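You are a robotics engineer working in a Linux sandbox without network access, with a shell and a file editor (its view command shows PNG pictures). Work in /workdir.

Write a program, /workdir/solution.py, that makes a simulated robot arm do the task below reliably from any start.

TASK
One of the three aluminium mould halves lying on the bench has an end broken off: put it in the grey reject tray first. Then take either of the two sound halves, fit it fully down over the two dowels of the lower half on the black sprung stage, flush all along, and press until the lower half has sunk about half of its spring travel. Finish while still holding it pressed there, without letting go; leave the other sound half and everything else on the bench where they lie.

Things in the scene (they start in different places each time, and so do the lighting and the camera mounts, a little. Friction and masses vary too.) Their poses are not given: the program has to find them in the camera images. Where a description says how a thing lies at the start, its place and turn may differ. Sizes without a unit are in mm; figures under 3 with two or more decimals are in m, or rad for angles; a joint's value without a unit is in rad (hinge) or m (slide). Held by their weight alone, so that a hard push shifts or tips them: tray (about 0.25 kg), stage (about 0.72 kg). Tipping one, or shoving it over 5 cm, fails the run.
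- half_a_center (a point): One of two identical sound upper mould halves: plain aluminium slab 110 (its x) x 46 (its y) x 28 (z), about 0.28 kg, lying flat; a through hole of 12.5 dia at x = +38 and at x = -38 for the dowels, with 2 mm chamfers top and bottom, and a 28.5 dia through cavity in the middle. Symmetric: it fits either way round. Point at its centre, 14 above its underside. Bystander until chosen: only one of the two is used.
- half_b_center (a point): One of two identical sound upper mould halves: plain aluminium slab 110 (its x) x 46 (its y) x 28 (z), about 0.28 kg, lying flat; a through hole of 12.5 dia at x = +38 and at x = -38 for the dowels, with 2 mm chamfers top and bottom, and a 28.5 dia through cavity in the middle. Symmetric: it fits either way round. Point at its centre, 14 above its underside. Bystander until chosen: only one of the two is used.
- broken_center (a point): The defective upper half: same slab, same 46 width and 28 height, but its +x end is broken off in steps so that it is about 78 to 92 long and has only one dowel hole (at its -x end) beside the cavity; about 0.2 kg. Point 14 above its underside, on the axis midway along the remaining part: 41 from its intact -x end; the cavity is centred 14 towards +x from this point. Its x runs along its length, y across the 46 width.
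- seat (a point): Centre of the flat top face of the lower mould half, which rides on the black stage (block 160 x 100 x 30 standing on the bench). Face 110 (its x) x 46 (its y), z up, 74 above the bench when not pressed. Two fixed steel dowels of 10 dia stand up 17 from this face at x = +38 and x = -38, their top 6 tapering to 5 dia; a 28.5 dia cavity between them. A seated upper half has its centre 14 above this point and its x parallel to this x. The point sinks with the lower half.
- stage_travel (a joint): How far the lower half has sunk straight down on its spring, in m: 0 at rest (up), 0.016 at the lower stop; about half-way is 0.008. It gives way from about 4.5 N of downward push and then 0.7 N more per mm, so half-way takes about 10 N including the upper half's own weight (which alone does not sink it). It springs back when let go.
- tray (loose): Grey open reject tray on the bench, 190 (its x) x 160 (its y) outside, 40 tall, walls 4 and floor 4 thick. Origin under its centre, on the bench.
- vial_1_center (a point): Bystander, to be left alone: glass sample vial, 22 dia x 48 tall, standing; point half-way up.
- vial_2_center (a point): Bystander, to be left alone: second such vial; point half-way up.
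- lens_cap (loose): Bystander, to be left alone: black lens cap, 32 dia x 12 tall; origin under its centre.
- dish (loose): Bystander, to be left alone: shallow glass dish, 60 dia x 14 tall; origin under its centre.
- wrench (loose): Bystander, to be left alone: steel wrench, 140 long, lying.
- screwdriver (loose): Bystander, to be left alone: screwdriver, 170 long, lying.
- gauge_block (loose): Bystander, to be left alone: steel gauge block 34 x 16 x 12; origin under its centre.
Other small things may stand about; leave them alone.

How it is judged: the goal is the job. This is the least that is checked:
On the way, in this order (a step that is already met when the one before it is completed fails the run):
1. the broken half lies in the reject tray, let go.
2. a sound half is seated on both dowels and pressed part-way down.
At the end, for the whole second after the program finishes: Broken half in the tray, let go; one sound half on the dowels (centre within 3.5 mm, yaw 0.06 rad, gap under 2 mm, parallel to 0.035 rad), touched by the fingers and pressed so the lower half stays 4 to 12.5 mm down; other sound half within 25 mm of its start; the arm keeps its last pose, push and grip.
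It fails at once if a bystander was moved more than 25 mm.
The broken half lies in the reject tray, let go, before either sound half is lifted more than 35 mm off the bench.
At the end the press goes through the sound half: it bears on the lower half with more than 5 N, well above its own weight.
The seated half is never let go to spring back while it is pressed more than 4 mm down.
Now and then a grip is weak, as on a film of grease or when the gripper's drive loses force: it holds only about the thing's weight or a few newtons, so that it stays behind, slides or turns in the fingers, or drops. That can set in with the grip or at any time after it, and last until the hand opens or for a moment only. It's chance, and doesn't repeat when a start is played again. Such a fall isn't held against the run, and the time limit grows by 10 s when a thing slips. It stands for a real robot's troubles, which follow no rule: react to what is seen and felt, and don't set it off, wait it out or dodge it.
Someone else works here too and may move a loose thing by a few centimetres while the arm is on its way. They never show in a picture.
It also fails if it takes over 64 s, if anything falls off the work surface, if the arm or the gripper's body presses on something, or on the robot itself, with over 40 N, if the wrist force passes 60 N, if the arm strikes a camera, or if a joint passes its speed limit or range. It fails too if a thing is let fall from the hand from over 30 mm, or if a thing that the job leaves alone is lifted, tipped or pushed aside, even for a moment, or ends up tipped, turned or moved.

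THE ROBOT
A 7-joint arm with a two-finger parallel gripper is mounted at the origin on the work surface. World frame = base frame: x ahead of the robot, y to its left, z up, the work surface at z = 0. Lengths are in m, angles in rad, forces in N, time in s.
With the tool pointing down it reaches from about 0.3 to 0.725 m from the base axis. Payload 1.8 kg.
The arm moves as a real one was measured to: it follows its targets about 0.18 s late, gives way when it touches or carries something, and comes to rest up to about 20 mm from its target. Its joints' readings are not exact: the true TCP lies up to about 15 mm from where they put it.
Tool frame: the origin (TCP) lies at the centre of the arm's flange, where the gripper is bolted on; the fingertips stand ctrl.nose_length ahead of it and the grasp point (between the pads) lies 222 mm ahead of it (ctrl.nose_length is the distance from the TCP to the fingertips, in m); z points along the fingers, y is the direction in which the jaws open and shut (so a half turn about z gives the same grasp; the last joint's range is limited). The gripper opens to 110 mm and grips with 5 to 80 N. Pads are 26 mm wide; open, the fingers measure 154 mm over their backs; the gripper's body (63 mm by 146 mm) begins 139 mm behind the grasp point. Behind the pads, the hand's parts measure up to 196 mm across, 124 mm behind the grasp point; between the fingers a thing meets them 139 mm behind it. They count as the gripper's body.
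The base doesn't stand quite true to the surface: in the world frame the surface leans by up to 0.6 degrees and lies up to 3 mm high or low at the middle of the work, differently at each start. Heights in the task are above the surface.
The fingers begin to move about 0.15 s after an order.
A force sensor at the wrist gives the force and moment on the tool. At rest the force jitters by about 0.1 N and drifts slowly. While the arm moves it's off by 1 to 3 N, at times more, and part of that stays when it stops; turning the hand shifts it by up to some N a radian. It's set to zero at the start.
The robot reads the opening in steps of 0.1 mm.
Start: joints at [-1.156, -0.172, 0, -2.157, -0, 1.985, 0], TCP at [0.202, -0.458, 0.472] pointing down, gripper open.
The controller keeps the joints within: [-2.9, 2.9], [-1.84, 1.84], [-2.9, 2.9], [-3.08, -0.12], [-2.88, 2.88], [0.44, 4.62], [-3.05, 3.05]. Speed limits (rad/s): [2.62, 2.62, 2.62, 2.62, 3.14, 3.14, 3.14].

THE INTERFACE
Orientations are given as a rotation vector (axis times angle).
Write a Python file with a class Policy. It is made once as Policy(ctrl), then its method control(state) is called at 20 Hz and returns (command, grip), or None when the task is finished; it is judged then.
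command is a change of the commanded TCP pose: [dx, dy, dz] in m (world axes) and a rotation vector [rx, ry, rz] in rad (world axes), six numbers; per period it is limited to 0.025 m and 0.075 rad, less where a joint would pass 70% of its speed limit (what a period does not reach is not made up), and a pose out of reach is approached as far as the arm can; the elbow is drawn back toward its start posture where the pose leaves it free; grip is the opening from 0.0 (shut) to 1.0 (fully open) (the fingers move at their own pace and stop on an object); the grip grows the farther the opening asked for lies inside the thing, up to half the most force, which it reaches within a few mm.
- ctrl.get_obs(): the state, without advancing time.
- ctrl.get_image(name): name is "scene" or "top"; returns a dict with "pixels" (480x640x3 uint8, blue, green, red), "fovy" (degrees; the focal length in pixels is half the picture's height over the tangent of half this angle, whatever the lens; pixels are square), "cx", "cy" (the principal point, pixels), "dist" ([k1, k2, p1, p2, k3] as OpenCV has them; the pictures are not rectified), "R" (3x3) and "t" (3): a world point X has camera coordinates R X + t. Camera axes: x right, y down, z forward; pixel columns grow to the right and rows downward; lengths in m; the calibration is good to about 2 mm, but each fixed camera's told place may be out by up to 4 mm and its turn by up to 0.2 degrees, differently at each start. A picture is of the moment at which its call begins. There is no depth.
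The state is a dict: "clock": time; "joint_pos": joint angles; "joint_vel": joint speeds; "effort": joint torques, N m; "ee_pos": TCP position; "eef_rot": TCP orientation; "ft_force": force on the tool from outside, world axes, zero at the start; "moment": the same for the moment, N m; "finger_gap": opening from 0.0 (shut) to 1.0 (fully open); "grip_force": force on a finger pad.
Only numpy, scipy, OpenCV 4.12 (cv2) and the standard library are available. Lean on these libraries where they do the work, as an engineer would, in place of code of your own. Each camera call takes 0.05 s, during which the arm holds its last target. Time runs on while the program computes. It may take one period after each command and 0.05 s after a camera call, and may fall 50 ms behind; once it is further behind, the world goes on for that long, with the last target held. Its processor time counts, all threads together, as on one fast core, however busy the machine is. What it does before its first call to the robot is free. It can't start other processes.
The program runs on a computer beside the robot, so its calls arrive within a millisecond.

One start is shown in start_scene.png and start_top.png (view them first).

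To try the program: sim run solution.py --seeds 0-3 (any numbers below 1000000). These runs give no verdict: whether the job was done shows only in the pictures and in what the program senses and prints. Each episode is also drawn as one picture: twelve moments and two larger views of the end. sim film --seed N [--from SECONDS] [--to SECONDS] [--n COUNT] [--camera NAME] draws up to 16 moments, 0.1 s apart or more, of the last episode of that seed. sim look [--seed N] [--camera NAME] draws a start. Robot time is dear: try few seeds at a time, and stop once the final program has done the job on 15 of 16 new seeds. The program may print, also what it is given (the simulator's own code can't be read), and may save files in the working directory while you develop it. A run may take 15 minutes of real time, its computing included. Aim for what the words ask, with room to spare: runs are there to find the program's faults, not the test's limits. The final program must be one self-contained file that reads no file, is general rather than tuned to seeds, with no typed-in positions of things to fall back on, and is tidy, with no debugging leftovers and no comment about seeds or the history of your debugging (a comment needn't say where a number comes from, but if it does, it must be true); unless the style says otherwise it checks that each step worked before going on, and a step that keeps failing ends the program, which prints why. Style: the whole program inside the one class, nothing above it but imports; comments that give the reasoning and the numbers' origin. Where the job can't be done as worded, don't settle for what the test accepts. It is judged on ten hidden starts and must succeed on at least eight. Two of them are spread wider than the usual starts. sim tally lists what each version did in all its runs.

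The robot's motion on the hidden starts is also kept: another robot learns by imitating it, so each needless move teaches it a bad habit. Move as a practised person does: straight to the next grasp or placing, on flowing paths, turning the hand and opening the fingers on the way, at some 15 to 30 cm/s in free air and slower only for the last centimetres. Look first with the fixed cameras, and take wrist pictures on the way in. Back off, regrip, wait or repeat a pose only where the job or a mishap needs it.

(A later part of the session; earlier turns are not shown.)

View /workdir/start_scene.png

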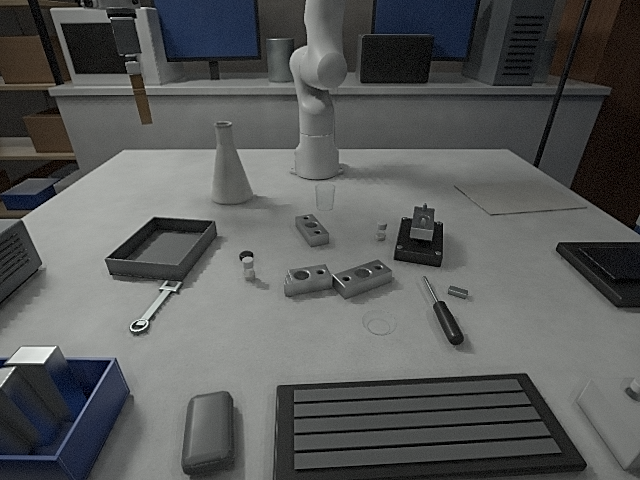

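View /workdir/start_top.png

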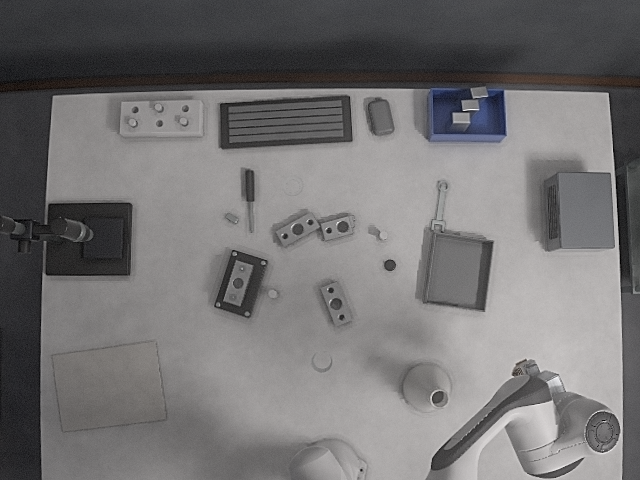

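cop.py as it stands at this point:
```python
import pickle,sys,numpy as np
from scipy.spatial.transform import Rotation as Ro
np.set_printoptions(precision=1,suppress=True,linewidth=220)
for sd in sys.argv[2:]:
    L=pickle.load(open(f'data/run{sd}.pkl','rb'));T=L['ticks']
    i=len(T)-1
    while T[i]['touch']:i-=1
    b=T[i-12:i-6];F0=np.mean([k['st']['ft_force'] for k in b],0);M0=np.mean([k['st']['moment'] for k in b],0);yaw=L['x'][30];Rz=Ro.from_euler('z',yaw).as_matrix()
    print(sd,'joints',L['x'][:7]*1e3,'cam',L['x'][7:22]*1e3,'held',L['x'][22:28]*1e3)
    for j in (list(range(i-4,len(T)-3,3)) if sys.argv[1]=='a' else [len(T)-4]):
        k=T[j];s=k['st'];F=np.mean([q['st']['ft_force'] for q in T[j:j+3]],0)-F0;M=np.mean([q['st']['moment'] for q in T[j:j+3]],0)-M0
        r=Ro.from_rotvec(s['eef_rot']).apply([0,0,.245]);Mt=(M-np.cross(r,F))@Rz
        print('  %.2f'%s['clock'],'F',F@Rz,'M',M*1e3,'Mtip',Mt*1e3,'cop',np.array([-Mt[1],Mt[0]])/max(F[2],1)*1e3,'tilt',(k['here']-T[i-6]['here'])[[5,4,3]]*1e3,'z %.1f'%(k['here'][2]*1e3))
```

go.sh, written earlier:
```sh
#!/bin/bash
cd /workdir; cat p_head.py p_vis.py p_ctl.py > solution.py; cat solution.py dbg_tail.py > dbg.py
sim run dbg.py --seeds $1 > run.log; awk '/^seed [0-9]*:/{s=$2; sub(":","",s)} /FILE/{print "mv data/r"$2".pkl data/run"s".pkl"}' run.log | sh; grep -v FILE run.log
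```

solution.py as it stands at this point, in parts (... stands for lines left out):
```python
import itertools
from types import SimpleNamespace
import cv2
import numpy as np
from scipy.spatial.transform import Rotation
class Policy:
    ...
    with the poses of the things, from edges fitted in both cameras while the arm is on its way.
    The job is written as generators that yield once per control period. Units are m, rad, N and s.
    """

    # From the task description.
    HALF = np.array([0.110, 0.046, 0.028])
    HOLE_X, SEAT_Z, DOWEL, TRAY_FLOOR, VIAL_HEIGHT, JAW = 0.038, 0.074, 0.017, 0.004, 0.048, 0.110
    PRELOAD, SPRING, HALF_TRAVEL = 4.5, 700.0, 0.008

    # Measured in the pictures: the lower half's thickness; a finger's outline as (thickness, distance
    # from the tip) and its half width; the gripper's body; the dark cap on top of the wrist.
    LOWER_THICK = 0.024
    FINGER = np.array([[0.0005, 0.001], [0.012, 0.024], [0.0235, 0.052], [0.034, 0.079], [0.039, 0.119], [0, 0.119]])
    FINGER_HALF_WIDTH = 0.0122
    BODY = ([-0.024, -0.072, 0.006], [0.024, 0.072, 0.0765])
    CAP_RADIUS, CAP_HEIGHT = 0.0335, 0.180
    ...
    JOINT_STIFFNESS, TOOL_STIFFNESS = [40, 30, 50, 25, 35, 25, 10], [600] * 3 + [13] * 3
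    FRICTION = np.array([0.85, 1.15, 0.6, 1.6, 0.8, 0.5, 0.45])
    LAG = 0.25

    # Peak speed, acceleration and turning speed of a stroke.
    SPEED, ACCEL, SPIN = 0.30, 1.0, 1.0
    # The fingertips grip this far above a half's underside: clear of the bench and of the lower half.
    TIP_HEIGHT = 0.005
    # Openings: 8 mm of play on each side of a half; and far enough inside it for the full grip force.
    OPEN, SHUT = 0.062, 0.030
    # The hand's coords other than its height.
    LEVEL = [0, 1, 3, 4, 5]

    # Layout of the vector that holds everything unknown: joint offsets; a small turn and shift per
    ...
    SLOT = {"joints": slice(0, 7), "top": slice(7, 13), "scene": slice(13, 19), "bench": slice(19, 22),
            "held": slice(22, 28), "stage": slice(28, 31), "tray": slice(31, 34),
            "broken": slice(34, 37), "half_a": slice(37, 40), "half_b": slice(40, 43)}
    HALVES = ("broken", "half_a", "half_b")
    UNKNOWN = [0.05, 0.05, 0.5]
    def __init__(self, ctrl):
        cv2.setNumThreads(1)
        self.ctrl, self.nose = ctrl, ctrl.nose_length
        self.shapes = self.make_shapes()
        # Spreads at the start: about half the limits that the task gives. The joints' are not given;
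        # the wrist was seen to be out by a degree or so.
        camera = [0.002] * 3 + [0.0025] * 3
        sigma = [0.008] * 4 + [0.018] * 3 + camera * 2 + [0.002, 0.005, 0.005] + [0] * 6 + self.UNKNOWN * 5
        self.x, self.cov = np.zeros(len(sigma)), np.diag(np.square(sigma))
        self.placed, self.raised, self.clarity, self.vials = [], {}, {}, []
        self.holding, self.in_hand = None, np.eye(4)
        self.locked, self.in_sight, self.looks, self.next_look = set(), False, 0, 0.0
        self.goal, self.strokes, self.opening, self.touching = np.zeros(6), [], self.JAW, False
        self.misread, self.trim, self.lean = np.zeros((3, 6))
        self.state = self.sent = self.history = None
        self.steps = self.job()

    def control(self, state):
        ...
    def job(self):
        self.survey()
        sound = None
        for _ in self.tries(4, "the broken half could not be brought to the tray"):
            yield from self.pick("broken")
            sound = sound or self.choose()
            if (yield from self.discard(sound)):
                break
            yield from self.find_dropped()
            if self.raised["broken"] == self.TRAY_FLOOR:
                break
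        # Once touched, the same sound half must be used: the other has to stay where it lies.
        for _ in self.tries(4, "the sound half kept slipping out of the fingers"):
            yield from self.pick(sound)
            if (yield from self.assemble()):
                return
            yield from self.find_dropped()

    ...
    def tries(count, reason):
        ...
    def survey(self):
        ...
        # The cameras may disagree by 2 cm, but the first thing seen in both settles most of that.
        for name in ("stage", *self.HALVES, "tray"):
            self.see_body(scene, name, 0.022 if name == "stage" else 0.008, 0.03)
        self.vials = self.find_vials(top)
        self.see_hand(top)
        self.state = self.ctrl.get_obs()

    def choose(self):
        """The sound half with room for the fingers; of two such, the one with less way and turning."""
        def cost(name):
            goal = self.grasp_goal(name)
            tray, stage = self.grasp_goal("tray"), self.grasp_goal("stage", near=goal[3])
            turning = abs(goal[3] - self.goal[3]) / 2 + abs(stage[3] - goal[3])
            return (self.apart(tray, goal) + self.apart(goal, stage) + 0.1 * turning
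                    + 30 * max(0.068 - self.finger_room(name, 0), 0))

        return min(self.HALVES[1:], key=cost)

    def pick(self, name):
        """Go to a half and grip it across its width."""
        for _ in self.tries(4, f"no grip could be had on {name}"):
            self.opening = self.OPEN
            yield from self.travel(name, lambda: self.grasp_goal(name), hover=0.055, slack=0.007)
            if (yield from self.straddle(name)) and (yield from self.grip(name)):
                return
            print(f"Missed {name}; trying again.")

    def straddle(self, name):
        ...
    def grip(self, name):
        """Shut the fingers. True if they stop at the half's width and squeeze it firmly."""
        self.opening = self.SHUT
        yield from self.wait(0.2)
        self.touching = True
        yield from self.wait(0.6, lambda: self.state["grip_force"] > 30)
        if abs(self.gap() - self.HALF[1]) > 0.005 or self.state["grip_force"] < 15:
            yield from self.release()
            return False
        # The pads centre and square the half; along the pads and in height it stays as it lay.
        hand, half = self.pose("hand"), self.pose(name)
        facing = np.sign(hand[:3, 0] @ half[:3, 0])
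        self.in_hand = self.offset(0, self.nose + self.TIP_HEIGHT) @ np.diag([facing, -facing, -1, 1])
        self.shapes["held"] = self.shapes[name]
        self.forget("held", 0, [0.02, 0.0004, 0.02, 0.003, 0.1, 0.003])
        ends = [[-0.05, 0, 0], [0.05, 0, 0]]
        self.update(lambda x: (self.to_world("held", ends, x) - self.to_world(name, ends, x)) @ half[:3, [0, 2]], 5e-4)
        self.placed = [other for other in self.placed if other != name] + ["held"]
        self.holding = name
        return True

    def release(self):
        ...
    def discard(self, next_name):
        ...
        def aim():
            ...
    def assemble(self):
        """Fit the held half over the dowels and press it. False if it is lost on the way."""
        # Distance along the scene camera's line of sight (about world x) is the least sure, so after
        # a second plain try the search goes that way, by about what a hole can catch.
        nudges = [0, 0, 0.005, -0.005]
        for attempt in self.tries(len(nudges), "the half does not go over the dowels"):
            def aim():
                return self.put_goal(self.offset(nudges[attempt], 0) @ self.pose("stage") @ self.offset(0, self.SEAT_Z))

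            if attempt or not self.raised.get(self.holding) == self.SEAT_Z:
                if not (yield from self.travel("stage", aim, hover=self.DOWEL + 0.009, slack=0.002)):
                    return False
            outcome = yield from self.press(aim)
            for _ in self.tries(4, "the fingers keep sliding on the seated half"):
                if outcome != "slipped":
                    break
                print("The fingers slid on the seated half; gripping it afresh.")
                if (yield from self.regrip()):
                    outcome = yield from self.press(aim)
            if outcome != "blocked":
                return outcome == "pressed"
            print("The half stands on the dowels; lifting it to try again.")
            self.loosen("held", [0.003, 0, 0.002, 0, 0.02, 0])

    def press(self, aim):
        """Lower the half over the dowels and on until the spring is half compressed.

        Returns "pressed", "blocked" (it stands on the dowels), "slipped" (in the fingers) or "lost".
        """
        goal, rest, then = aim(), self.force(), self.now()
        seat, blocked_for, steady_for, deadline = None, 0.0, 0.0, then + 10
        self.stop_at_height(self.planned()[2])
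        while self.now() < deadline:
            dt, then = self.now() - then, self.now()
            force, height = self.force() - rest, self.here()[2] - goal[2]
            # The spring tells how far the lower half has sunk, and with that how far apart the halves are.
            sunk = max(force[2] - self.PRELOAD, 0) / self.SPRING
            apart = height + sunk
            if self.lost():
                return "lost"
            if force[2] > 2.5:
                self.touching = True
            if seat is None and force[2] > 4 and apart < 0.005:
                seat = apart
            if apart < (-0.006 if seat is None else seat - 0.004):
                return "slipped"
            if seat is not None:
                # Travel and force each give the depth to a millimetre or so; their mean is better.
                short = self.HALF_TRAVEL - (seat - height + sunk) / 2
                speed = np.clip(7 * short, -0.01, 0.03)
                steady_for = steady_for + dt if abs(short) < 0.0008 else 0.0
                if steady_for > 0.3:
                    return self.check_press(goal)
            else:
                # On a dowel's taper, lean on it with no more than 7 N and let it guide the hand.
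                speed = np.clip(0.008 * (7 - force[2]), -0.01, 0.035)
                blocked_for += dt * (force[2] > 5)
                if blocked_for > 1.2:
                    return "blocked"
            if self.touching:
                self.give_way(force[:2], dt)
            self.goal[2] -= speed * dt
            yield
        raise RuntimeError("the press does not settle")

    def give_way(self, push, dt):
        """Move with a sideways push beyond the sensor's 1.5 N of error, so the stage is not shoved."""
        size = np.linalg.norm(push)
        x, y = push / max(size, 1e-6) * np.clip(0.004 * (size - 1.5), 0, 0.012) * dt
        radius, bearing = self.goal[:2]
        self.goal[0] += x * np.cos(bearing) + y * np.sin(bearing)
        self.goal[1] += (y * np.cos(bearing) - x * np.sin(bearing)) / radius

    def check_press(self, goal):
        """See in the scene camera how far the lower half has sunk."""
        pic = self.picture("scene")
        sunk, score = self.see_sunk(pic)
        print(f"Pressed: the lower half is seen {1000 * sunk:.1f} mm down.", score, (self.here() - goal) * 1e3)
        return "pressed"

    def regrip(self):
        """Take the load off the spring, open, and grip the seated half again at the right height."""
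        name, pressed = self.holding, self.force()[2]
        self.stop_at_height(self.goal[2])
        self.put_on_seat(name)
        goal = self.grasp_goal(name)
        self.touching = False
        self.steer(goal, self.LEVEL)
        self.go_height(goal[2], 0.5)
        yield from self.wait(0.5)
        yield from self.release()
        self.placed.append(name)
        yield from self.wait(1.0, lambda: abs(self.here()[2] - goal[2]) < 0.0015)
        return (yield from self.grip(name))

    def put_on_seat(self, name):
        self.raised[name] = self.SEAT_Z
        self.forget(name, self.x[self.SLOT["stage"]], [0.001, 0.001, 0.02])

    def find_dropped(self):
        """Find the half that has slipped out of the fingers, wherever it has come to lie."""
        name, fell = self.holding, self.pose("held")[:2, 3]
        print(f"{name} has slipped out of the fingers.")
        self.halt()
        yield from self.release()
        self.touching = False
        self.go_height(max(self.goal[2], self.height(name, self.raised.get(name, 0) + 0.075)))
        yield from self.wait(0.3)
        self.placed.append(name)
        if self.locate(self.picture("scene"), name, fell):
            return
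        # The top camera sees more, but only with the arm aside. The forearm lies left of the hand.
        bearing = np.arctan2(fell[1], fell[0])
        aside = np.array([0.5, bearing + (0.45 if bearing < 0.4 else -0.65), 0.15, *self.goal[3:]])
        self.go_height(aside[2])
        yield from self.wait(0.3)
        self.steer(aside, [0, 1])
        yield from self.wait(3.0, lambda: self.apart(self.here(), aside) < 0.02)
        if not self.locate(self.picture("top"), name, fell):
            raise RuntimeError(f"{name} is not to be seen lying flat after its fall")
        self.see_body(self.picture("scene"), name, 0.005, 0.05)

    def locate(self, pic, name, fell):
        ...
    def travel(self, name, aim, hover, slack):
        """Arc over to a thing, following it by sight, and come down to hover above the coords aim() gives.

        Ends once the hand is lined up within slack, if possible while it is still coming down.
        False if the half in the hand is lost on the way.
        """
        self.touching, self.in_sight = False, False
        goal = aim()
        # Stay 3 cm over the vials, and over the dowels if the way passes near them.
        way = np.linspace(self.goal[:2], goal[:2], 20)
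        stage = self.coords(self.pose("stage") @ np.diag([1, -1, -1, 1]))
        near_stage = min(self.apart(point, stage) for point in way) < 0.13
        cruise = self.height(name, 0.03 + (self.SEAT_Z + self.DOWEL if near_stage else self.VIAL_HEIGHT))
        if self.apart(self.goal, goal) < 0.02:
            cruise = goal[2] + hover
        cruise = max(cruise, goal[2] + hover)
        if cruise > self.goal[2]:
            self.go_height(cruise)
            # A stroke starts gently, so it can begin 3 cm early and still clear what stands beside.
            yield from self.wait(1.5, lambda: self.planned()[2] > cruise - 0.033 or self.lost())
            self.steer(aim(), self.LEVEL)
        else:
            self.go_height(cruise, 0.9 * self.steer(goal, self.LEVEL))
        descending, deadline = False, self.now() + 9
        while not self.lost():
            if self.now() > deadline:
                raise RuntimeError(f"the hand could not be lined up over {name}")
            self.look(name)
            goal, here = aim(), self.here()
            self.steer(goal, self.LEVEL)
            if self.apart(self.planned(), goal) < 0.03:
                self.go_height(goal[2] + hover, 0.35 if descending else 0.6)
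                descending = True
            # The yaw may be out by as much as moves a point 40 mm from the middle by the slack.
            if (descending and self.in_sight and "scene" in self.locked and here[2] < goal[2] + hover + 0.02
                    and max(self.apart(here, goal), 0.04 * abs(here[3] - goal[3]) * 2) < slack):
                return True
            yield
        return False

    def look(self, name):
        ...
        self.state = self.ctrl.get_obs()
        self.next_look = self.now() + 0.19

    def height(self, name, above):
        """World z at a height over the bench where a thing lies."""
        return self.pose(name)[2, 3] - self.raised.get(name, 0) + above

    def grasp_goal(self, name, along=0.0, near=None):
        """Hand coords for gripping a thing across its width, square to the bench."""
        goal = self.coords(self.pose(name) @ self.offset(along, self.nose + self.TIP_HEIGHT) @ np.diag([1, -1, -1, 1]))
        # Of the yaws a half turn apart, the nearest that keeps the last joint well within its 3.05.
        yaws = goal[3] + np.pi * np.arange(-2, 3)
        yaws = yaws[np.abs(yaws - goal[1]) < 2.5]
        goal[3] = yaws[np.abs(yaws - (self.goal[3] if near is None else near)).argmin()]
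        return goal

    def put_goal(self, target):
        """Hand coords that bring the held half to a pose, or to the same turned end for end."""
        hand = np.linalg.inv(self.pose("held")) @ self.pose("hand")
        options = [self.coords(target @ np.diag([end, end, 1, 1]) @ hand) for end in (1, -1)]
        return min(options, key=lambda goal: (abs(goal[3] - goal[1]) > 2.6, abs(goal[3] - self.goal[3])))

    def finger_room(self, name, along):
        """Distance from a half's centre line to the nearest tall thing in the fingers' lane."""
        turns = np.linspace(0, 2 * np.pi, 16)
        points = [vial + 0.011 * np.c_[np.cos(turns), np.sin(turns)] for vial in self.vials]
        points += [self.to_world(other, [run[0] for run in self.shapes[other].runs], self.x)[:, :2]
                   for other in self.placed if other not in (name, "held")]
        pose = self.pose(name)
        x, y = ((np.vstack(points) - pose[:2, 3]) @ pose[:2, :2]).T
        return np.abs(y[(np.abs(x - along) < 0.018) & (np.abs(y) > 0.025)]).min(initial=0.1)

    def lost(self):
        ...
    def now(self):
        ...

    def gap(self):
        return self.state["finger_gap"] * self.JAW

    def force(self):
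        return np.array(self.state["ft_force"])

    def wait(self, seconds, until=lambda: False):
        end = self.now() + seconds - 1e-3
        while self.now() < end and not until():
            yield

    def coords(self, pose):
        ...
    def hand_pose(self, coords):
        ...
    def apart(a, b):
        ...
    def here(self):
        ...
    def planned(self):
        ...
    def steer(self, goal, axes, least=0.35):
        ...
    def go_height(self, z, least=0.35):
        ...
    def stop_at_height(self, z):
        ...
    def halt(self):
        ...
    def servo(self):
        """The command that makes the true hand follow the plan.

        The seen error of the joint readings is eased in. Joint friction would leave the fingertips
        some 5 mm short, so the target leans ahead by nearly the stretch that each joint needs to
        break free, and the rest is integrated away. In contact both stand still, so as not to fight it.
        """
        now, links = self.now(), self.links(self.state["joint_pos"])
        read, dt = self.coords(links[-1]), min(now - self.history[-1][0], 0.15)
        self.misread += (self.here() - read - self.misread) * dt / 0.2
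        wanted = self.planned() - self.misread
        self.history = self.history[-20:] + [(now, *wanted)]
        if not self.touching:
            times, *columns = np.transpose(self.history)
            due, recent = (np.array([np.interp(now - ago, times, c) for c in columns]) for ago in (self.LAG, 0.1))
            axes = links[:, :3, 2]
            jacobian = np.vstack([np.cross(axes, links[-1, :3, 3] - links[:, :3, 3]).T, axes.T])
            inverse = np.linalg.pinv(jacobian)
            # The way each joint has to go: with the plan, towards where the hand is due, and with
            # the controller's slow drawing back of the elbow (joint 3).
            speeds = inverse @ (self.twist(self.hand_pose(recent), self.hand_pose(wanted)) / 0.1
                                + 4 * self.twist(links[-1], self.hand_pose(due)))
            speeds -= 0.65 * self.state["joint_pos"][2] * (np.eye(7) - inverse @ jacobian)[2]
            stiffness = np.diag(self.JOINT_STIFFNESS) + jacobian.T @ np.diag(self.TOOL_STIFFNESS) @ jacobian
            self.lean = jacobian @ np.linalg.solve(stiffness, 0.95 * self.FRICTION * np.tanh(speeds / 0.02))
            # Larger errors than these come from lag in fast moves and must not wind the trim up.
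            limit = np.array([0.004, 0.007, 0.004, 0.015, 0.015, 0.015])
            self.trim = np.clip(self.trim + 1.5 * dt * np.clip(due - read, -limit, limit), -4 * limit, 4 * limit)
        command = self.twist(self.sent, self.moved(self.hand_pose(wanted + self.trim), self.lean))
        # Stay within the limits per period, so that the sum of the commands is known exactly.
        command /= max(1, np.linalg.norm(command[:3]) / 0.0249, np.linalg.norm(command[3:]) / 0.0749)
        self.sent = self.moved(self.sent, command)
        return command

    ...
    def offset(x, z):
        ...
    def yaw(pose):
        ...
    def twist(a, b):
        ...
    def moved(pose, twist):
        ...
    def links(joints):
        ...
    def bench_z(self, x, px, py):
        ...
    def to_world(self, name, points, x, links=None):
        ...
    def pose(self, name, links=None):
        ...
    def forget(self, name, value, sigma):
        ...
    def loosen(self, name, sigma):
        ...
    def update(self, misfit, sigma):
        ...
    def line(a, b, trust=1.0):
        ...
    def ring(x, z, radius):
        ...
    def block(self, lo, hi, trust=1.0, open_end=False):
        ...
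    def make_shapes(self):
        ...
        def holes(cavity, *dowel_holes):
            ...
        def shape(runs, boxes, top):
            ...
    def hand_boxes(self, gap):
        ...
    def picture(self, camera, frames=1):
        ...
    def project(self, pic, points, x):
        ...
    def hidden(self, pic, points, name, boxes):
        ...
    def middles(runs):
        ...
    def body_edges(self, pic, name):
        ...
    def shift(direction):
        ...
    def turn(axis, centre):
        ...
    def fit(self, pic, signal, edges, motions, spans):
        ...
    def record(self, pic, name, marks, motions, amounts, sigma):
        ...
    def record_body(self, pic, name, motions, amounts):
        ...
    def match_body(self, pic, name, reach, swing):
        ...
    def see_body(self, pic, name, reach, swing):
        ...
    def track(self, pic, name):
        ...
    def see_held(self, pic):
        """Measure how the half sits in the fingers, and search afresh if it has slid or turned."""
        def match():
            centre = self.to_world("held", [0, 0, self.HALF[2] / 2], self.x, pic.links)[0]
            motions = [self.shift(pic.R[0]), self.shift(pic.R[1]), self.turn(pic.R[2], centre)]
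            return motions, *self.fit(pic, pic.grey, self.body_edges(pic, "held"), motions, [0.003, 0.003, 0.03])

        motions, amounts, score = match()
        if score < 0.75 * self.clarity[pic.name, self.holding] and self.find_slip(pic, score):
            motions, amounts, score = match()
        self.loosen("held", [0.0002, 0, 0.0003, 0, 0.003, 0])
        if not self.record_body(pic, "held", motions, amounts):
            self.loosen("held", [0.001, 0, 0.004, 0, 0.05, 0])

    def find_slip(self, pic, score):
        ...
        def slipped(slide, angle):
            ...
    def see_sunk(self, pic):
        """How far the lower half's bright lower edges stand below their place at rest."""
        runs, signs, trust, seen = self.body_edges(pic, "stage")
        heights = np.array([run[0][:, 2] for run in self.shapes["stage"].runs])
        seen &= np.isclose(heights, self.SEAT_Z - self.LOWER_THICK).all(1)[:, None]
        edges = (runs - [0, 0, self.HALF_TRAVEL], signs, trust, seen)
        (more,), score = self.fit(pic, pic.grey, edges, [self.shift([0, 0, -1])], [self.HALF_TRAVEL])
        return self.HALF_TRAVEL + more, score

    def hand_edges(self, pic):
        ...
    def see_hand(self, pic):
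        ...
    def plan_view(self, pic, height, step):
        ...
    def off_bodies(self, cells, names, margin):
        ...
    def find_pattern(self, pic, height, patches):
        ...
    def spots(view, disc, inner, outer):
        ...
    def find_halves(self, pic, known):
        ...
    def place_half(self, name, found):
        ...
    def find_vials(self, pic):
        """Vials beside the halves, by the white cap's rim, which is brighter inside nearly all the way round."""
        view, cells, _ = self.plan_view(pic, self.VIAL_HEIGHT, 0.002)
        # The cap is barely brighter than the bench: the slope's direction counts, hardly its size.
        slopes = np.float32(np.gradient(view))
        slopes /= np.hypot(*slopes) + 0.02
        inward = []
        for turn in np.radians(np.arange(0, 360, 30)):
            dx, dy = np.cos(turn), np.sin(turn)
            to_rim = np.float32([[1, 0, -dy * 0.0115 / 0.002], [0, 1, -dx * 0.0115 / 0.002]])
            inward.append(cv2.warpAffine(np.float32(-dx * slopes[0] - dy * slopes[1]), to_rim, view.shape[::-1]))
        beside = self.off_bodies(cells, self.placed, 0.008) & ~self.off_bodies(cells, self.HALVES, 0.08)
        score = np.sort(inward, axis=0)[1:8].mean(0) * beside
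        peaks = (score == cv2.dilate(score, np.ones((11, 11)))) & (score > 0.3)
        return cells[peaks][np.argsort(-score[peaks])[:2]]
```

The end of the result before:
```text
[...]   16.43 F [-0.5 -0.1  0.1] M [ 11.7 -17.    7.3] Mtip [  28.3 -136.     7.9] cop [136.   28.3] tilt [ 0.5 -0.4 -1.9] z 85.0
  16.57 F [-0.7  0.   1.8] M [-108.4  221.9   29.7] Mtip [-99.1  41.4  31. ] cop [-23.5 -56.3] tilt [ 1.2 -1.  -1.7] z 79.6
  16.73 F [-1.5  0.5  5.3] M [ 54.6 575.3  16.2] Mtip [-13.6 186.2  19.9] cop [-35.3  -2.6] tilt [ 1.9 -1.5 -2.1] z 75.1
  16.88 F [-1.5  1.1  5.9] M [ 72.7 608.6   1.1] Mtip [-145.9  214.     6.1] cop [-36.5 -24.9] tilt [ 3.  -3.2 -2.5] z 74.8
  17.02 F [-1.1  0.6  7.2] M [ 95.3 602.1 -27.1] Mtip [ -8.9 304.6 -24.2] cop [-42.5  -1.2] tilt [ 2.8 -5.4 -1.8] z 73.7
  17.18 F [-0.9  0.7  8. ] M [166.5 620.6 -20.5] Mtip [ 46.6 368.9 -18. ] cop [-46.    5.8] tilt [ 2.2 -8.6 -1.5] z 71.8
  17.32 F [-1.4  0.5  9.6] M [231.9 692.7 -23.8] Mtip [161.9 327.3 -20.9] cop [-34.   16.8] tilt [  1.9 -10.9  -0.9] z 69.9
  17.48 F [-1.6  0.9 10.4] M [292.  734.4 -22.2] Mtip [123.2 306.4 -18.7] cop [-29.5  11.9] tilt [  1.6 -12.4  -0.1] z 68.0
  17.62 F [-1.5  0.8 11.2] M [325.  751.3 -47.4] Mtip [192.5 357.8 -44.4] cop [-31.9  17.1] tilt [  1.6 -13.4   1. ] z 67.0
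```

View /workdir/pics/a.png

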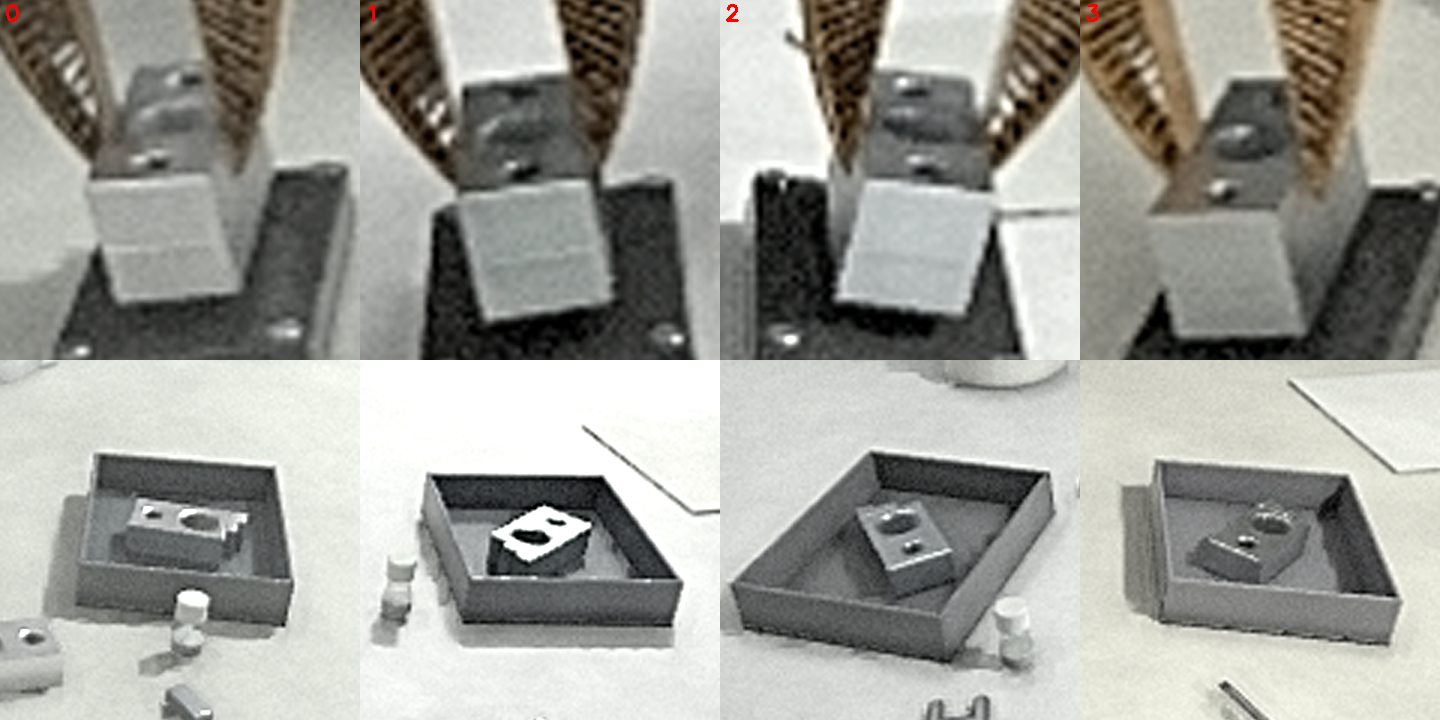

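```bash
cd /workdir; python3 - <<'E'
s=open('solution.py').read()
def rep(a,b):
    global s
    assert s.count(a)==1,(s.count(a),a)
    s=s.replace(a,b)
def between(a,b,new):
    global s
    i=s.index(a);j=s.index(b,i);s=s[:i]+new+s[j:]
rep("TIP_HEIGHT = 0.005","TIP_HEIGHT = 0.009")
rep("""        sound = None
""","""        sound = self.choose()
""")
rep("""            sound = sound or self.choose()
""","")
rep("self.placed, self.raised, self.clarity, self.vials = [], {}, {}, []","self.placed, self.raised, self.clarity, self.grasp_yaw, self.vials = [], {}, {}, {}, []")
between("    def choose","    def pick",'''    def choose(self):
        """Pick the sound half, and the way round for both grasps: room for the fingers first, then least motion."""
        tray, stage = self.grasp_goal("tray"), self.grasp_goal("stage")
        plans = []
        for name in self.HALVES[1:]:
            cramped = max(0.068 - self.finger_room(name, 0), 0)
            for first, second in itertools.product(self.grasps("broken"), self.grasps(name)):
                # The first way is long, so turning on it costs little time.
                turning = (0.4 * abs(first[3] - self.goal[3]) + abs(second[3] - first[3])
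                           + min(abs(last[3] - second[3]) for last in self.grasps("stage")))
                way = self.apart(tray, second) + self.apart(second, stage)
                plans.append((30 * cramped + way + 0.15 * turning, name, first[3], second[3]))
        _, name, self.grasp_yaw["broken"], self.grasp_yaw[name] = min(plans)
        return name

''')
between("    def grasp_goal","    def put_goal",'''    def grasps(self, name, along=0.0):
        """Hand coords for gripping a thing across its width, either way round, square to the bench."""
        goal = self.coords(self.pose(name) @ self.offset(along, self.nose + self.TIP_HEIGHT) @ np.diag([1, -1, -1, 1]))
        options = [goal + [0, 0, 0, turn, 0, 0] for turn in np.pi * np.arange(-2, 3)]
        # The last joint stands at bearing less yaw and has to stay well within its 3.05.
        return [option for option in options if abs(option[1] - option[3]) < 2.5]

    def grasp_goal(self, name, along=0.0):
        near = self.grasp_yaw.get(name, self.goal[3])
        return min(self.grasps(name, along), key=lambda goal: abs(goal[3] - near))

''')
rep("""        _, name, self.grasp_yaw["broken"], self.grasp_yaw[name] = min(plans)
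""","""        _, name, first, second = min(plans)
        self.grasp_yaw = {"broken": first, name: second}
""")
rep("""        self.holding = name
        return True""","""        self.holding = name
        self.grasp_yaw.pop(name, None)
        return True""")
rep("""for other in self.placed if other not in (name, "held")]
        pose""","""for other in self.placed if other not in (name, "held", "broken")]
        pose""")
rep("to the nearest tall thing in the fingers' lane.\"\"\"","to the nearest tall thing in the fingers' lane.\n\n        The broken half is never in the way, since it goes first.\n        \"\"\"")
rep("@ half[:3, [0, 2]], 5e-4)","@ half[:3, [0, 2]], 3e-4)")
rep('self.loosen("held", [0.0002, 0, 0.0003, 0, 0.003, 0])','self.loosen("held", [0.0002, 0, 0.0003, 0, 0.001, 0])')
between("    def press(","    def check_press",'''    def press(self, aim):
        """Lower the half over the dowels and on until the spring is half compressed.

        Returns "pressed", "blocked" (it stands on the dowels), "slipped" (in the fingers) or "lost".
        """
        goal, start = aim(), self.now()
        self.stop_at_height(self.planned()[2])
        free, seat, blocked_for, steady_for, then = [], None, 0.0, 0.0, start
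        while self.now() < start + 10:
            dt, then = self.now() - then, self.now()
            # The arm lags, so the first readings are still those of the half hanging free: the zero.
            if then < start + self.LAG:
                free.append(self.wrench())
            load, height = self.wrench() - np.mean(free, axis=0), self.here()[2] - goal[2]
            # The spring tells how far the lower half has sunk, and with that how far apart the halves are.
            sunk = max(load[2] - self.PRELOAD, 0) / self.SPRING
            apart = height + sunk
            if self.lost():
                return "lost"
            if load[2] > 2.5:
                self.touching = True
            # On top of a dowel or on its taper the halves are 9 to 17 mm apart; the estimate is good to 3.
            if seat is None and load[2] > 4 and apart < 0.005:
                seat = apart
            if apart < (-0.007 if seat is None else seat - 0.004):
                return "slipped"
            if seat is None:
                # Lean on a taper with no more than 7 N, and let it guide the hand.
                speed = np.clip(0.008 * (7 - load[2]), -0.01, 0.035)
                blocked_for += dt * (load[2] > 5)
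                if blocked_for > 1.2:
                    return "blocked"
            else:
                # Travel and force each give the depth to a millimetre or so; their mean is better.
                short = self.HALF_TRAVEL - (seat - height + sunk) / 2
                speed = np.clip(5 * short, -0.01, 0.03) * (abs(short) > 0.0007)
                steady_for = steady_for + dt if abs(short) < 0.001 else 0.0
                if steady_for > 0.3:
                    return self.check_press(goal)
                self.lay_flush(load[3:], dt)
            if self.touching:
                self.give_way(load[:2], dt)
            self.goal[2] -= speed * dt
            yield
        raise RuntimeError("the press does not settle")

    def give_way(self, push, dt):
        """Move with a sideways push beyond the sensor's 1.5 N of error, so the stage is not shoved."""
        size = np.linalg.norm(push)
        x, y = push / max(size, 1e-6) * np.clip(0.004 * (size - 1.5), 0, 0.012) * dt
        radius, bearing = self.goal[:2]
        self.goal[0] += x * np.cos(bearing) + y * np.sin(bearing)
        self.goal[1] += (y * np.cos(bearing) - x * np.sin(bearing)) / radius

    def lay_flush(self, moment, dt):
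        """Rock with a moment about the jaw axis, which means that the half bears more on one end.

        Up to 0.12 N m is ignored: that is half a newton of sensor error over the length of the hand.
        """
        axis = self.pose("hand")[:3, 1]
        along = moment @ axis
        rate = np.sign(along) * np.clip(0.06 * (abs(along) - 0.12), 0, 0.015)
        self.goal[[5, 4]] += axis[:2] * rate * dt

''')
rep("""    def wait(self""",'''    def wrench(self):
        """Force on the tool, and moment about the fingertips."""
        lever = self.nose * Rotation.from_rotvec(self.state["eef_rot"]).as_matrix()[:, 2]
        return np.r_[self.force(), self.state["moment"] - np.cross(lever, self.force())]

    def wait(self''')
between("        if not self.touching:\n            times","        command = self.twist(self.sent",'''        times, *columns = np.transpose(self.history)
        due, recent = (np.array([np.interp(now - ago, times, c) for c in columns]) for ago in (self.LAG, 0.1))
        if self.touching:
            due[:4] = read[:4]
        axes = links[:, :3, 2]
        jacobian = np.vstack([np.cross(axes, links[-1, :3, 3] - links[:, :3, 3]).T, axes.T])
        inverse = np.linalg.pinv(jacobian)
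        # The way each joint has to go: with the plan, towards where the hand is due, and with the
        # controller's slow drawing back of the elbow (joint 3).
        speeds = inverse @ (self.twist(self.hand_pose(recent), self.hand_pose(wanted)) / 0.1
                            + 4 * self.twist(links[-1], self.hand_pose(due)))
        speeds -= 0.65 * self.state["joint_pos"][2] * (np.eye(7) - inverse @ jacobian)[2]
        stiffness = np.diag(self.JOINT_STIFFNESS) + jacobian.T @ np.diag(self.TOOL_STIFFNESS) @ jacobian
        lean = jacobian @ np.linalg.solve(stiffness, 0.95 * self.FRICTION * np.tanh(speeds / 0.02))
        # Larger errors than these come from lag in fast moves and must not wind the trim up.
        limit = np.array([0.004, 0.007, 0.004, 0.015, 0.015, 0.015])
        self.trim = np.clip(self.trim + 1.5 * dt * np.clip(due - read, -limit, limit), -4 * limit, 4 * limit)
''')
rep("self.trim), self.lean))","self.trim), lean))")
rep("self.misread, self.trim, self.lean = np.zeros((3, 6))","self.misread, self.trim = np.zeros((2, 6))")
rep("In contact both stand still, so as not to fight it.","In contact only the tilts are corrected, so as\n        not to fight what is touched.")
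rep("""        peaks = (score == cv2.dilate(score, np.ones((11, 11)))) & (score > 0.3)
""","""        # Gaps between dark things score up to about 0.4.
        peaks = (score == cv2.dilate(score, np.ones((11, 11)))) & (score > 0.42)
""")
open('solution.py','w').write(s)
E
./go.sh 4-7; python3 cop.py a 4 5 6 7
```

```text
seed 4: ran (19.62 s, 0.77 s of it while the program computed)
  peaks (forces smoothed over 0.04 s; joint_speed as a share of its limit): {'wrist_N': 9.51, 'joint_speed': 0.25}
  printed:
    Pressed: the lower half is seen 8.0 mm down. 1.45178056475484 [ 0.5 -2.6 -8.5  4.7  3.2  0.7]
seed 5: ran (19.77 s, 0.62 s of it while the program computed)
  peaks (forces smoothed over 0.04 s; joint_speed as a share of its limit): {'wrist_N': 8.47, 'joint_speed': 0.24}
  printed:
    Pressed: the lower half is seen 7.7 mm down. 1.6820302948684136 [-0.4 -0.2 -9.  -3.7  1.2  1.2]
seed 6: ran (19.8 s, 0.8 s of it while the program computed)
  peaks (forces smoothed over 0.04 s; joint_speed as a share of its limit): {'wrist_N': 7.92, 'joint_speed': 0.34}
  printed:
    Pressed: the lower half is seen 7.4 mm down. 0.9677167229392275 [ 0.1 -2.7 -8.2  1.7  4.2 -0.4]
seed 7: ran (19.71 s, 0.71 s of it while the program computed)
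  peaks (forces smoothed over 0.04 s; joint_speed as a share of its limit): {'wrist_N': 7.92, 'joint_speed': 0.26}
  printed:
    Pressed: the lower half is seen 8.3 mm down. 1.4395765764594914 [-0.2 -2.  -9.6  2.8  5.1 -1.4]
seed 4 drawn, picture: /workdir/pics/film_26_4.png
seed 5 drawn, picture: /workdir/pics/film_26_5.png
seed 6 drawn, picture: /workdir/pics/film_26_6.png
seed 7 drawn, picture: /workdir/pics/film_26_7.png
4 run
4 joints [ 2.4  5.9  6.9 -4.8 21.3  9.4  2.9] cam [ 1.1 -0.5  1.8 -1.6  1.8  2.5  0.8 -3.   3.5  0.9 -1.4  1.6  5.3 -0.3  0.8] held [ 1.  -0.2  3.4  0.1 -5.5  0.2]
  16.36 F [-0.1  0.4  0.2] M [ 40.4 -41.    6.4] Mtip [-47.2 -46.3   5.5] cop [ 46.3 -47.2] tilt [-0.1 -1.5  1.4] z 92.5
  16.51 F [ 0.2 -0.2  1.5] M [ 51.2 176.2 -10.1] Mtip [ 42.  232.8 -10.5] cop [-151.3   27.3] tilt [-1.3 -0.7  2.1] z 87.7
  16.66 F [-0.3  0.   5.4] M [ 14.1 451.2 -10.9] Mtip [-101.9  368.5   -9.6] cop [-68.7 -19. ] tilt [-2.6 -0.5  3.3] z 83.9
  16.81 F [-0.4  0.1  6. ] M [-11.7 370.4 -21.4] Mtip [-119.5  273.2  -20. ] cop [-45.6 -20. ] tilt [-3.  -2.7  6.9] z 83.8
  16.96 F [-0.8  0.1  7.1] M [-34.  493.9 -40.2] Mtip [-176.5  276.   -37.3] cop [-38.7 -24.8] tilt [-1.3 -1.5  9. ] z 83.0
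  17.11 F [-1.3 -0.   8.5] M [-106.9  538.4  -32.3] Mtip [-222.5  189.1  -27.4] cop [-22.2 -26.1] tilt [-0.7  0.   8.9] z 80.8
  17.26 F [-0.9  0.1  9.4] M [-73.5 438.7 -35. ] Mtip [-197.7  206.2  -32. ] cop [-22.  -21.1] tilt [-0.5  1.4  8.9] z 78.7
  17.41 F [-0.6  0.5  9.9] M [-10.7 303.9 -35.9] Mtip [-179.3  160.4  -34.5] cop [-16.2 -18.1] tilt [-0.   2.3  8.9] z 77.9
  17.56 F [-0.   0.9 10. ] M [ 29.2 191.4 -27. ] Mtip [-222.6  206.5  -28.5] cop [-20.6 -22.2] tilt [0.7 2.8 8.8] z 77.8
  17.71 F [-0.3  0.8 10.3] M [-29.5 294.8 -38.7] Mtip [-264.7  221.5  -38.8] cop [-21.5 -25.7] tilt [0.7 3.2 8.8] z 77.6
  17.86 F [-0.8  0.7 10.5] M [-49.3 363.9 -26.2] Mtip [-297.9  147.9  -24.1] cop [-14.1 -28.4] tilt [1.4 4.2 8.7] z 77.0
5 joints [ 0.1  9.6  8.2 -1.1 20.7  8.2  3.6] cam [-1.3 -0.6  2.6  0.  -0.3  1.6  1.3 -2.8 -0.1  0.1  1.  -0.2  0.7 -1.4  4.6] held [ 1.4 -0.1  3.8  0.1 -8.3  0.3]
  16.47 F [ 0.3  0.3 -0.1] M [-24.1  40.2 -12.8] Mtip [-115.3  102.6  -12.2] cop [-102.6 -115.3] tilt [ 0.4 -0.  -1.6] z 85.8
  16.62 F [-0.8  0.2  1.2] M [ -5.1 209.9  -8.6] Mtip [-84.3  18.9  -6. ] cop [-16.1 -71.7] tilt [ 1.2  0.3 -1.2] z 80.1
  16.77 F [-1.9 -0.   5.6] M [222.2 593.4  26.1] Mtip [155.9 124.2  30.3] cop [-22.   27.6] tilt [ 2.   0.2 -1.4] z 76.2
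  16.92 F [-1.7  0.2  6.4] M [207.4 645.7  42.8] Mtip [ 79.5 221.5  46.8] cop [-34.8  12.5] tilt [ 3.3 -1.2 -2.2] z 76.0
  17.07 F [-1.5 -0.   7.1] M [228.3 664.5  58.1] Mtip [155.5 294.3  60.8] cop [-41.7  22. ] tilt [ 3.2 -3.7 -2.7] z 74.6
  17.22 F [-1.3  0.1  8.2] M [181.8 548.3  66.2] Mtip [ 89.5 234.4  69.1] cop [-28.5  10.9] tilt [ 2.8 -3.1 -3.7] z 72.9
  17.37 F [-1.7 -0.2  8.9] M [116.8 502.9  55.8] Mtip [110.7  68.1  58.9] cop [-7.7 12.5] tilt [ 2.1 -1.  -3.7] z 71.3
  17.52 F [-1.3 -0.2  8.8] M [ 82.8 413.3  41.3] Mtip [98.2 61.  43.5] cop [-7.  11.2] tilt [ 2.2  0.1 -3.6] z 70.6
  17.67 F [-1.1 -0.2  8.8] M [ 49.6 365.4  44.4] Mtip [72.7 64.7 46. ] cop [-7.3  8.2] tilt [ 2.6  0.1 -3.6] z 70.4
  17.82 F [-1.  -0.6  9. ] M [  5.  325.   49.3] Mtip [117.   49.9  49.3] cop [-5.5 13. ] tilt [ 2.2  1.1 -3.6] z 70.1
  17.97 F [-0.9 -0.5  9.4] M [ -4.3 317.8  26.4] Mtip [93.8 64.6 26.4] cop [-6.9 10. ] tilt [ 2.   1.6 -3.5] z 69.8
6 joints [ 2.3 11.5  8.1 -0.7 18.8  8.2 -6. ] cam [ 0.2  1.7  1.2 -1.5  2.  -0.8 -0.7 -1.4  0.2 -0.1  0.8 -0.4  3.4 -0.9  4.2] held [-1.6 -0.1  5.2  0.   5.7  0.2]
  16.68 F [ 0.3 -0.1 -0.4] M [16.6 -0.8 14.6] Mtip [38.3 71.3 14. ] cop [-71.3  38.3] tilt [-0.6 -0.   0.5] z 90.6
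  16.83 F [-0.5  0.2  1.6] M [-17.7 164.2   0.3] Mtip [-74.5  51.4   1.3] cop [-33.1 -48. ] tilt [-1.6 -0.4  0.4] z 85.2
  16.98 F [-0.7 -0.6  4.8] M [-135.6  404.8    3.8] Mtip [-13.6 227.1   7.8] cop [-47.   -2.8] tilt [-2.7 -1.1  0.4] z 81.5
  17.13 F [-0.9  0.   5.3] M [-142.   363.3  -15.7] Mtip [-167.8  133.5  -12.8] cop [-25.2 -31.7] tilt [-2.3 -1.9  1.3] z 81.4
  17.28 F [-1.5 -0.   6.1] M [-225.3  488.5  -21.4] Mtip [-246.7  107.7  -16.9] cop [-17.6 -40.4] tilt [-1.  -0.5  1.4] z 80.8
  17.43 F [-1.1 -0.2  7.5] M [-316.2  576.2  -11.5] Mtip [-294.7  281.1   -7.7] cop [-37.5 -39.3] tilt [-1.   0.7  1.4] z 78.6
  17.58 F [-1.3 -0.1  8.3] M [-234.4  410.1  -29. ] Mtip [-225.7   83.5  -25.1] cop [-10.  -27.1] tilt [-1.1  2.4  1.4] z 76.3
  17.73 F [-1.2  0.   9.2] M [-190.9  411.8   -9.1] Mtip [-208.2  107.2   -5.9] cop [-11.6 -22.5] tilt [0.2 4.2 1.5] z 75.4
  17.88 F [-1.3 -0.1  9.5] M [-235.2  395.4   -6.4] Mtip [-217.1   61.6   -2.9] cop [ -6.5 -23. ] tilt [0.4 4.5 1.4] z 75.1
  18.03 F [-1.5 -0.   9.6] M [-226.2  398.    -3.3] Mtip [-227.3   23.9    0.4] cop [ -2.5 -23.6] tilt [0.7 5.4 1.4] z 74.7
7 joints [ 4.7  9.1  4.5 -2.5 22.3  7.  26.3] cam [ 2.   0.4 -0.2  0.5  1.4  1.3  0.6  0.1  2.5  2.3 -0.5  2.8  3.6  2.   5.4] held [ 3.1  0.4  3.2 -0.3 -1.5 -0.3]
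  16.73 F [ 0.3  0.3 -0.3] M [  1.6 -19.1   3.3] Mtip [-70.   67.4   2.5] cop [-67.4 -70. ] tilt [0.7 2.2 0.9] z 89.0
  16.88 F [-0.1  0.1  0.7] M [119.2  69.5  -3.3] Mtip [72.4 63.7 -2.9] cop [-63.7  72.4] tilt [-0.8  1.4  1.5] z 83.5
  17.03 F [-0.9  0.5  4.8] M [359.1 371.7  -8.2] Mtip [181.2 213.8  -5. ] cop [-44.4  37.6] tilt [-1.1  2.   2.1] z 79.8
  17.18 F [-0.9  0.4  5.4] M [430.5 381.8 -34.9] Mtip [272.3 226.6 -31.6] cop [-42.2  50.7] tilt [-1.1  1.4  4.3] z 79.8
  17.33 F [-1.6  0.6  6.6] M [540.8 489.2 -30.4] Mtip [320.5 190.9 -24.9] cop [-28.7  48.3] tilt [-0.7  2.1  4.4] z 78.6
  17.48 F [-2.   1.1  7.9] M [675.6 576.5  -7. ] Mtip [322.3 202.    0.3] cop [-25.5  40.6] tilt [0.  3.6 4.2] z 76.0
  17.63 F [-1.4  0.9  9.3] M [625.4 447.2 -10.9] Mtip [349.5 197.1  -5.5] cop [-21.2  37.6] tilt [0.7 4.8 4.1] z 73.8
  17.78 F [-1.3  0.8  9.5] M [551.8 347.  -13.5] Mtip [314.8 117.8  -8.5] cop [-12.4  33.2] tilt [1.1 5.6 4.2] z 73.0
  17.93 F [-1.2  0.9  9.7] M [571.5 386.9 -18.2] Mtip [298.4 165.2 -13.1] cop [-17.   30.7] tilt [1.2 5.6 4.1] z 72.9
```

```bash
cd /workdir; cat > ed.py <<'E'
s=open('/workdir/solution.py').read()
def rep(a,b):
    global s
    assert s.count(a)==1,(s.count(a),a)
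    s=s.replace(a,b)
def between(a,b,new):
    global s
    i=s.index(a);j=s.index(b,i);s=s[:i]+new+s[j:]
def save(): open('/workdir/solution.py','w').write(s)
E
python3 - <<'E'
from ed import *
rep("PRELOAD, SPRING, HALF_TRAVEL = 4.5, 700.0, 0.008","PRELOAD, SPRING, HALF_TRAVEL, HALF_WEIGHT = 4.5, 700.0, 0.008, 0.28 * 9.81")
rep("self.holding, self.in_hand = None, np.eye(4)","self.holding, self.in_hand, self.empty_hand = None, np.eye(4), np.zeros(6)")
rep("""        self.opening = self.SHUT
""","""        self.opening, self.empty_hand = self.SHUT, self.wrench()
""")
between("            if attempt or not self.raised","    def give_way",'''            on_seat = attempt == 0 and self.raised.get(self.holding) == self.SEAT_Z
            if not on_seat and not (yield from self.travel("stage", aim, hover=self.DOWEL + 0.009, slack=0.002)):
                return False
            outcome = yield from self.press(aim(), on_seat)
            for _ in self.tries(5, "the fingers keep sliding on the seated half"):
                if outcome != "slipped":
                    break
                print("The fingers slid on the seated half; gripping it afresh.")
                if (yield from self.regrip(name)):
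                    outcome = yield from self.press(aim(), True)
            if outcome != "blocked":
                return outcome == "pressed"
            print("The half stands on the dowels; lifting it to try again.")
            self.loosen("held", [0.003, 0, 0.002, 0, 0.02, 0])

    def press(self, seated, on_seat):
        """Lower the half over the dowels to the hand coords seated, and on until the spring is half compressed.

        Returns "pressed", "blocked" (it stands on the dowels), "slipped" (in the fingers) or "lost".
        """
        self.stop_at_height(self.planned()[2])
        # The load on the lower half is reckoned from what the wrist reads with the half hanging free.
        hanging = [self.empty_hand - [0, 0, self.HALF_WEIGHT, 0, 0, 0]] if on_seat else []
        start = then = self.now()
        seat, depth, checks, blocked_for, steady_for = None, self.HALF_TRAVEL, 0, 0.0, 0.0
        while self.now() < start + 10:
            dt, then = self.now() - then, self.now()
            if not on_seat and then < start + self.LAG:
                hanging.append(self.wrench())
            zero = np.mean(hanging, axis=0)
            load, height = self.wrench() - zero, self.here()[2] - seated[2]
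            # The spring tells how far the lower half has sunk, and with that how far apart the halves are.
            sunk = max(load[2] - self.PRELOAD, 0) / self.SPRING
            apart = height + sunk
            if self.lost():
                return "lost"
            self.touching |= load[2] > 2.5
            # On a dowel's top or taper the halves are 9 to 17 mm apart; the estimate is good to 3.
            if seat is None and load[2] > 4 and apart < 0.005:
                seat = apart
            # Some 3 mm more, and the fingertips would press on the lower half themselves.
            if apart < (-0.006 if seat is None else seat - 0.004):
                yield from self.unload(zero)
                return "slipped"
            if seat is None:
                # Lean on a taper with no more than 7 N, and let it guide the hand.
                speed = np.clip(0.008 * (7 - load[2]), -0.01, 0.035)
                blocked_for += dt * (load[2] > 5)
                if blocked_for > 1.2:
                    return "blocked"
            else:
                # Travel and force each give the depth to a millimetre or so; their mean is better.
                short = depth - (seat - height + sunk) / 2
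                speed = np.clip(5 * short, -0.01, 0.03) * (abs(short) > 0.0007)
                steady_for = steady_for + dt if abs(short) < 0.001 else 0.0
                self.lay_flush(load[3:5], dt)
            if steady_for > 0.3:
                seen = self.see_sunk(self.picture("scene"))
                print(f"The lower half is seen {1000 * seen:.1f} mm down, under {load[2]:.1f} N.")
                if abs(seen - self.HALF_TRAVEL) < 0.002 + 0.001 * checks:
                    return "pressed"
                if checks:
                    raise RuntimeError("camera and force disagree about how far the lower half has sunk")
                depth, checks, steady_for = depth + np.clip((self.HALF_TRAVEL - seen) / 2, -0.002, 0.002), 1, 0.0
            if self.touching:
                self.give_way(load[:2], dt)
            self.goal[2] -= speed * dt
            yield
        raise RuntimeError("the press does not settle")

''')
rep("        nudges = [0, 0, 0.005, -0.005]\n","        name, nudges = self.holding, [0, 0, 0.005, -0.005]\n")
rep("self.raised.get(self.holding) == self.SEAT_Z","self.raised.get(name) == self.SEAT_Z")
between("    def lay_flush","    def find_dropped",'''    def lay_flush(self, moment, dt):
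        """Rock with a moment, which means that the half bears more on one end or side.

        Up to 0.12 N m is ignored: that is half a newton of sensor error over the length of the hand.
        """
        size = np.linalg.norm(moment)
        self.goal[[5, 4]] += moment / max(size, 1e-6) * np.clip(0.06 * (size - 0.12), 0, 0.015) * dt

    def unload(self, zero):
        """Let the spring up under the hand, so that it cannot snap back when the fingers open."""
        self.go_height(self.goal[2] + 0.03, 1.2)
        yield from self.wait(1.6, lambda: (self.wrench() - zero)[2] < self.PRELOAD - 1)
        self.stop_at_height(self.here()[2])

    def regrip(self, name):
        """Open, and grip the seated half again at the right height."""
        yield from self.release()
        self.raised[name] = self.SEAT_Z
        self.forget(name, self.x[self.SLOT["stage"]], [0.001, 0.001, 0.02])
        goal, self.touching = self.grasp_goal(name), False
        self.steer(goal, [2, *self.LEVEL])
        yield from self.wait(1.5, lambda: not self.strokes and abs(self.here()[2] - goal[2]) < 0.0015)
        return (yield from self.grip(name))

''')
rep("""            if (descending and self.in_sight and "scene" in self.locked and here[2] < goal[2] + hover + 0.02
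                    and max(self.apart(here, goal), 0.04 * abs(here[3] - goal[3]) * 2) < slack):""","""            if (descending and self.in_sight and "scene" in self.locked and -0.004 < here[2] - goal[2] - hover < 0.02
                    and max(self.apart(here, goal), 0.06 * abs(here[3] - goal[3])) < slack):""")
rep("# The yaw may be out by as much as moves a point 40 mm from the middle by the slack.","# An error in yaw counts by how far it moves the end of a half.")
rep("        (more,), score = self.fit(","        (more,), _ = self.fit(")
rep("return self.HALF_TRAVEL + more, score","return self.HALF_TRAVEL + more")
save()
E
./go.sh 8-15
```

```text
seed 8: ran (17.99 s, 0.74 s of it while the program computed)
  peaks (forces smoothed over 0.04 s; joint_speed as a share of its limit): {'wrist_N': 7.58, 'joint_speed': 0.45}; upsets: ['broken was moved 16 mm at 3.1 s']
  printed:
    broken has moved by 16 mm.
    The lower half is seen 8.0 mm down, under 9.9 N.
seed 9: ran (20.53 s, 0.83 s of it while the program computed)
  peaks (forces smoothed over 0.04 s; joint_speed as a share of its limit): {'wrist_N': 7.43, 'joint_speed': 0.5}; upsets: ['broken was moved 22 mm at 3.9 s']
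  printed:
    broken has moved by 22 mm.
    The lower half is seen 7.7 mm down, under 9.9 N.
seed 10: ran (20.16 s, 0.71 s of it while the program computed)
  peaks (forces smoothed over 0.04 s; joint_speed as a share of its limit): {'wrist_N': 7.09, 'joint_speed': 0.39}
  printed:
    The lower half is seen 7.4 mm down, under 9.5 N.
seed 11: ran (15.82 s, 0.72 s of it while the program computed)
  peaks (forces smoothed over 0.04 s; joint_speed as a share of its limit): {'wrist_N': 7.92, 'joint_speed': 0.22}
  printed:
    The lower half is seen 8.6 mm down, under 9.9 N.
seed 12: ran (19.17 s, 0.62 s of it while the program computed)
  peaks (forces smoothed over 0.04 s; joint_speed as a share of its limit): {'wrist_N': 6.93, 'joint_speed': 0.43}
  printed:
    The lower half is seen 6.7 mm down, under 9.7 N.
seed 13: ran (23.26 s, 0.76 s of it while the program computed)
  peaks (forces smoothed over 0.04 s; joint_speed as a share of its limit): {'wrist_N': 8.01, 'joint_speed': 0.5}; upsets: ['broken was moved 32 mm at 3.1 s']
  printed:
    broken has moved by 32 mm.
    The half stands on the dowels; lifting it to try again.
    The lower half is seen 7.7 mm down, under 9.9 N.
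seed 14: ran (20.57 s, 0.72 s of it while the program computed)
  peaks (forces smoothed over 0.04 s; joint_speed as a share of its limit): {'wrist_N': 8.35, 'joint_speed': 0.28}
  printed:
    The lower half is seen 8.0 mm down, under 9.8 N.
seed 15: ran (19.27 s, 0.78 s of it while the program computed)
  peaks (forces smoothed over 0.04 s; joint_speed as a share of its limit): {'wrist_N': 6.91, 'joint_speed': 0.39}
  printed:
    The lower half is seen 7.7 mm down, under 10.1 N.
seed 8 drawn, picture: /workdir/pics/film_34_8.png
seed 9 drawn, picture: /workdir/pics/film_34_9.png
seed 10 drawn, picture: /workdir/pics/film_34_10.png
seed 11 drawn, picture: /workdir/pics/film_34_11.png
seed 12 drawn, picture: /workdir/pics/film_34_12.png
seed 13 drawn, picture: /workdir/pics/film_34_13.png
seed 14 drawn, picture: /workdir/pics/film_34_14.png
seed 15 drawn, picture: /workdir/pics/film_34_15.png
8 run
```

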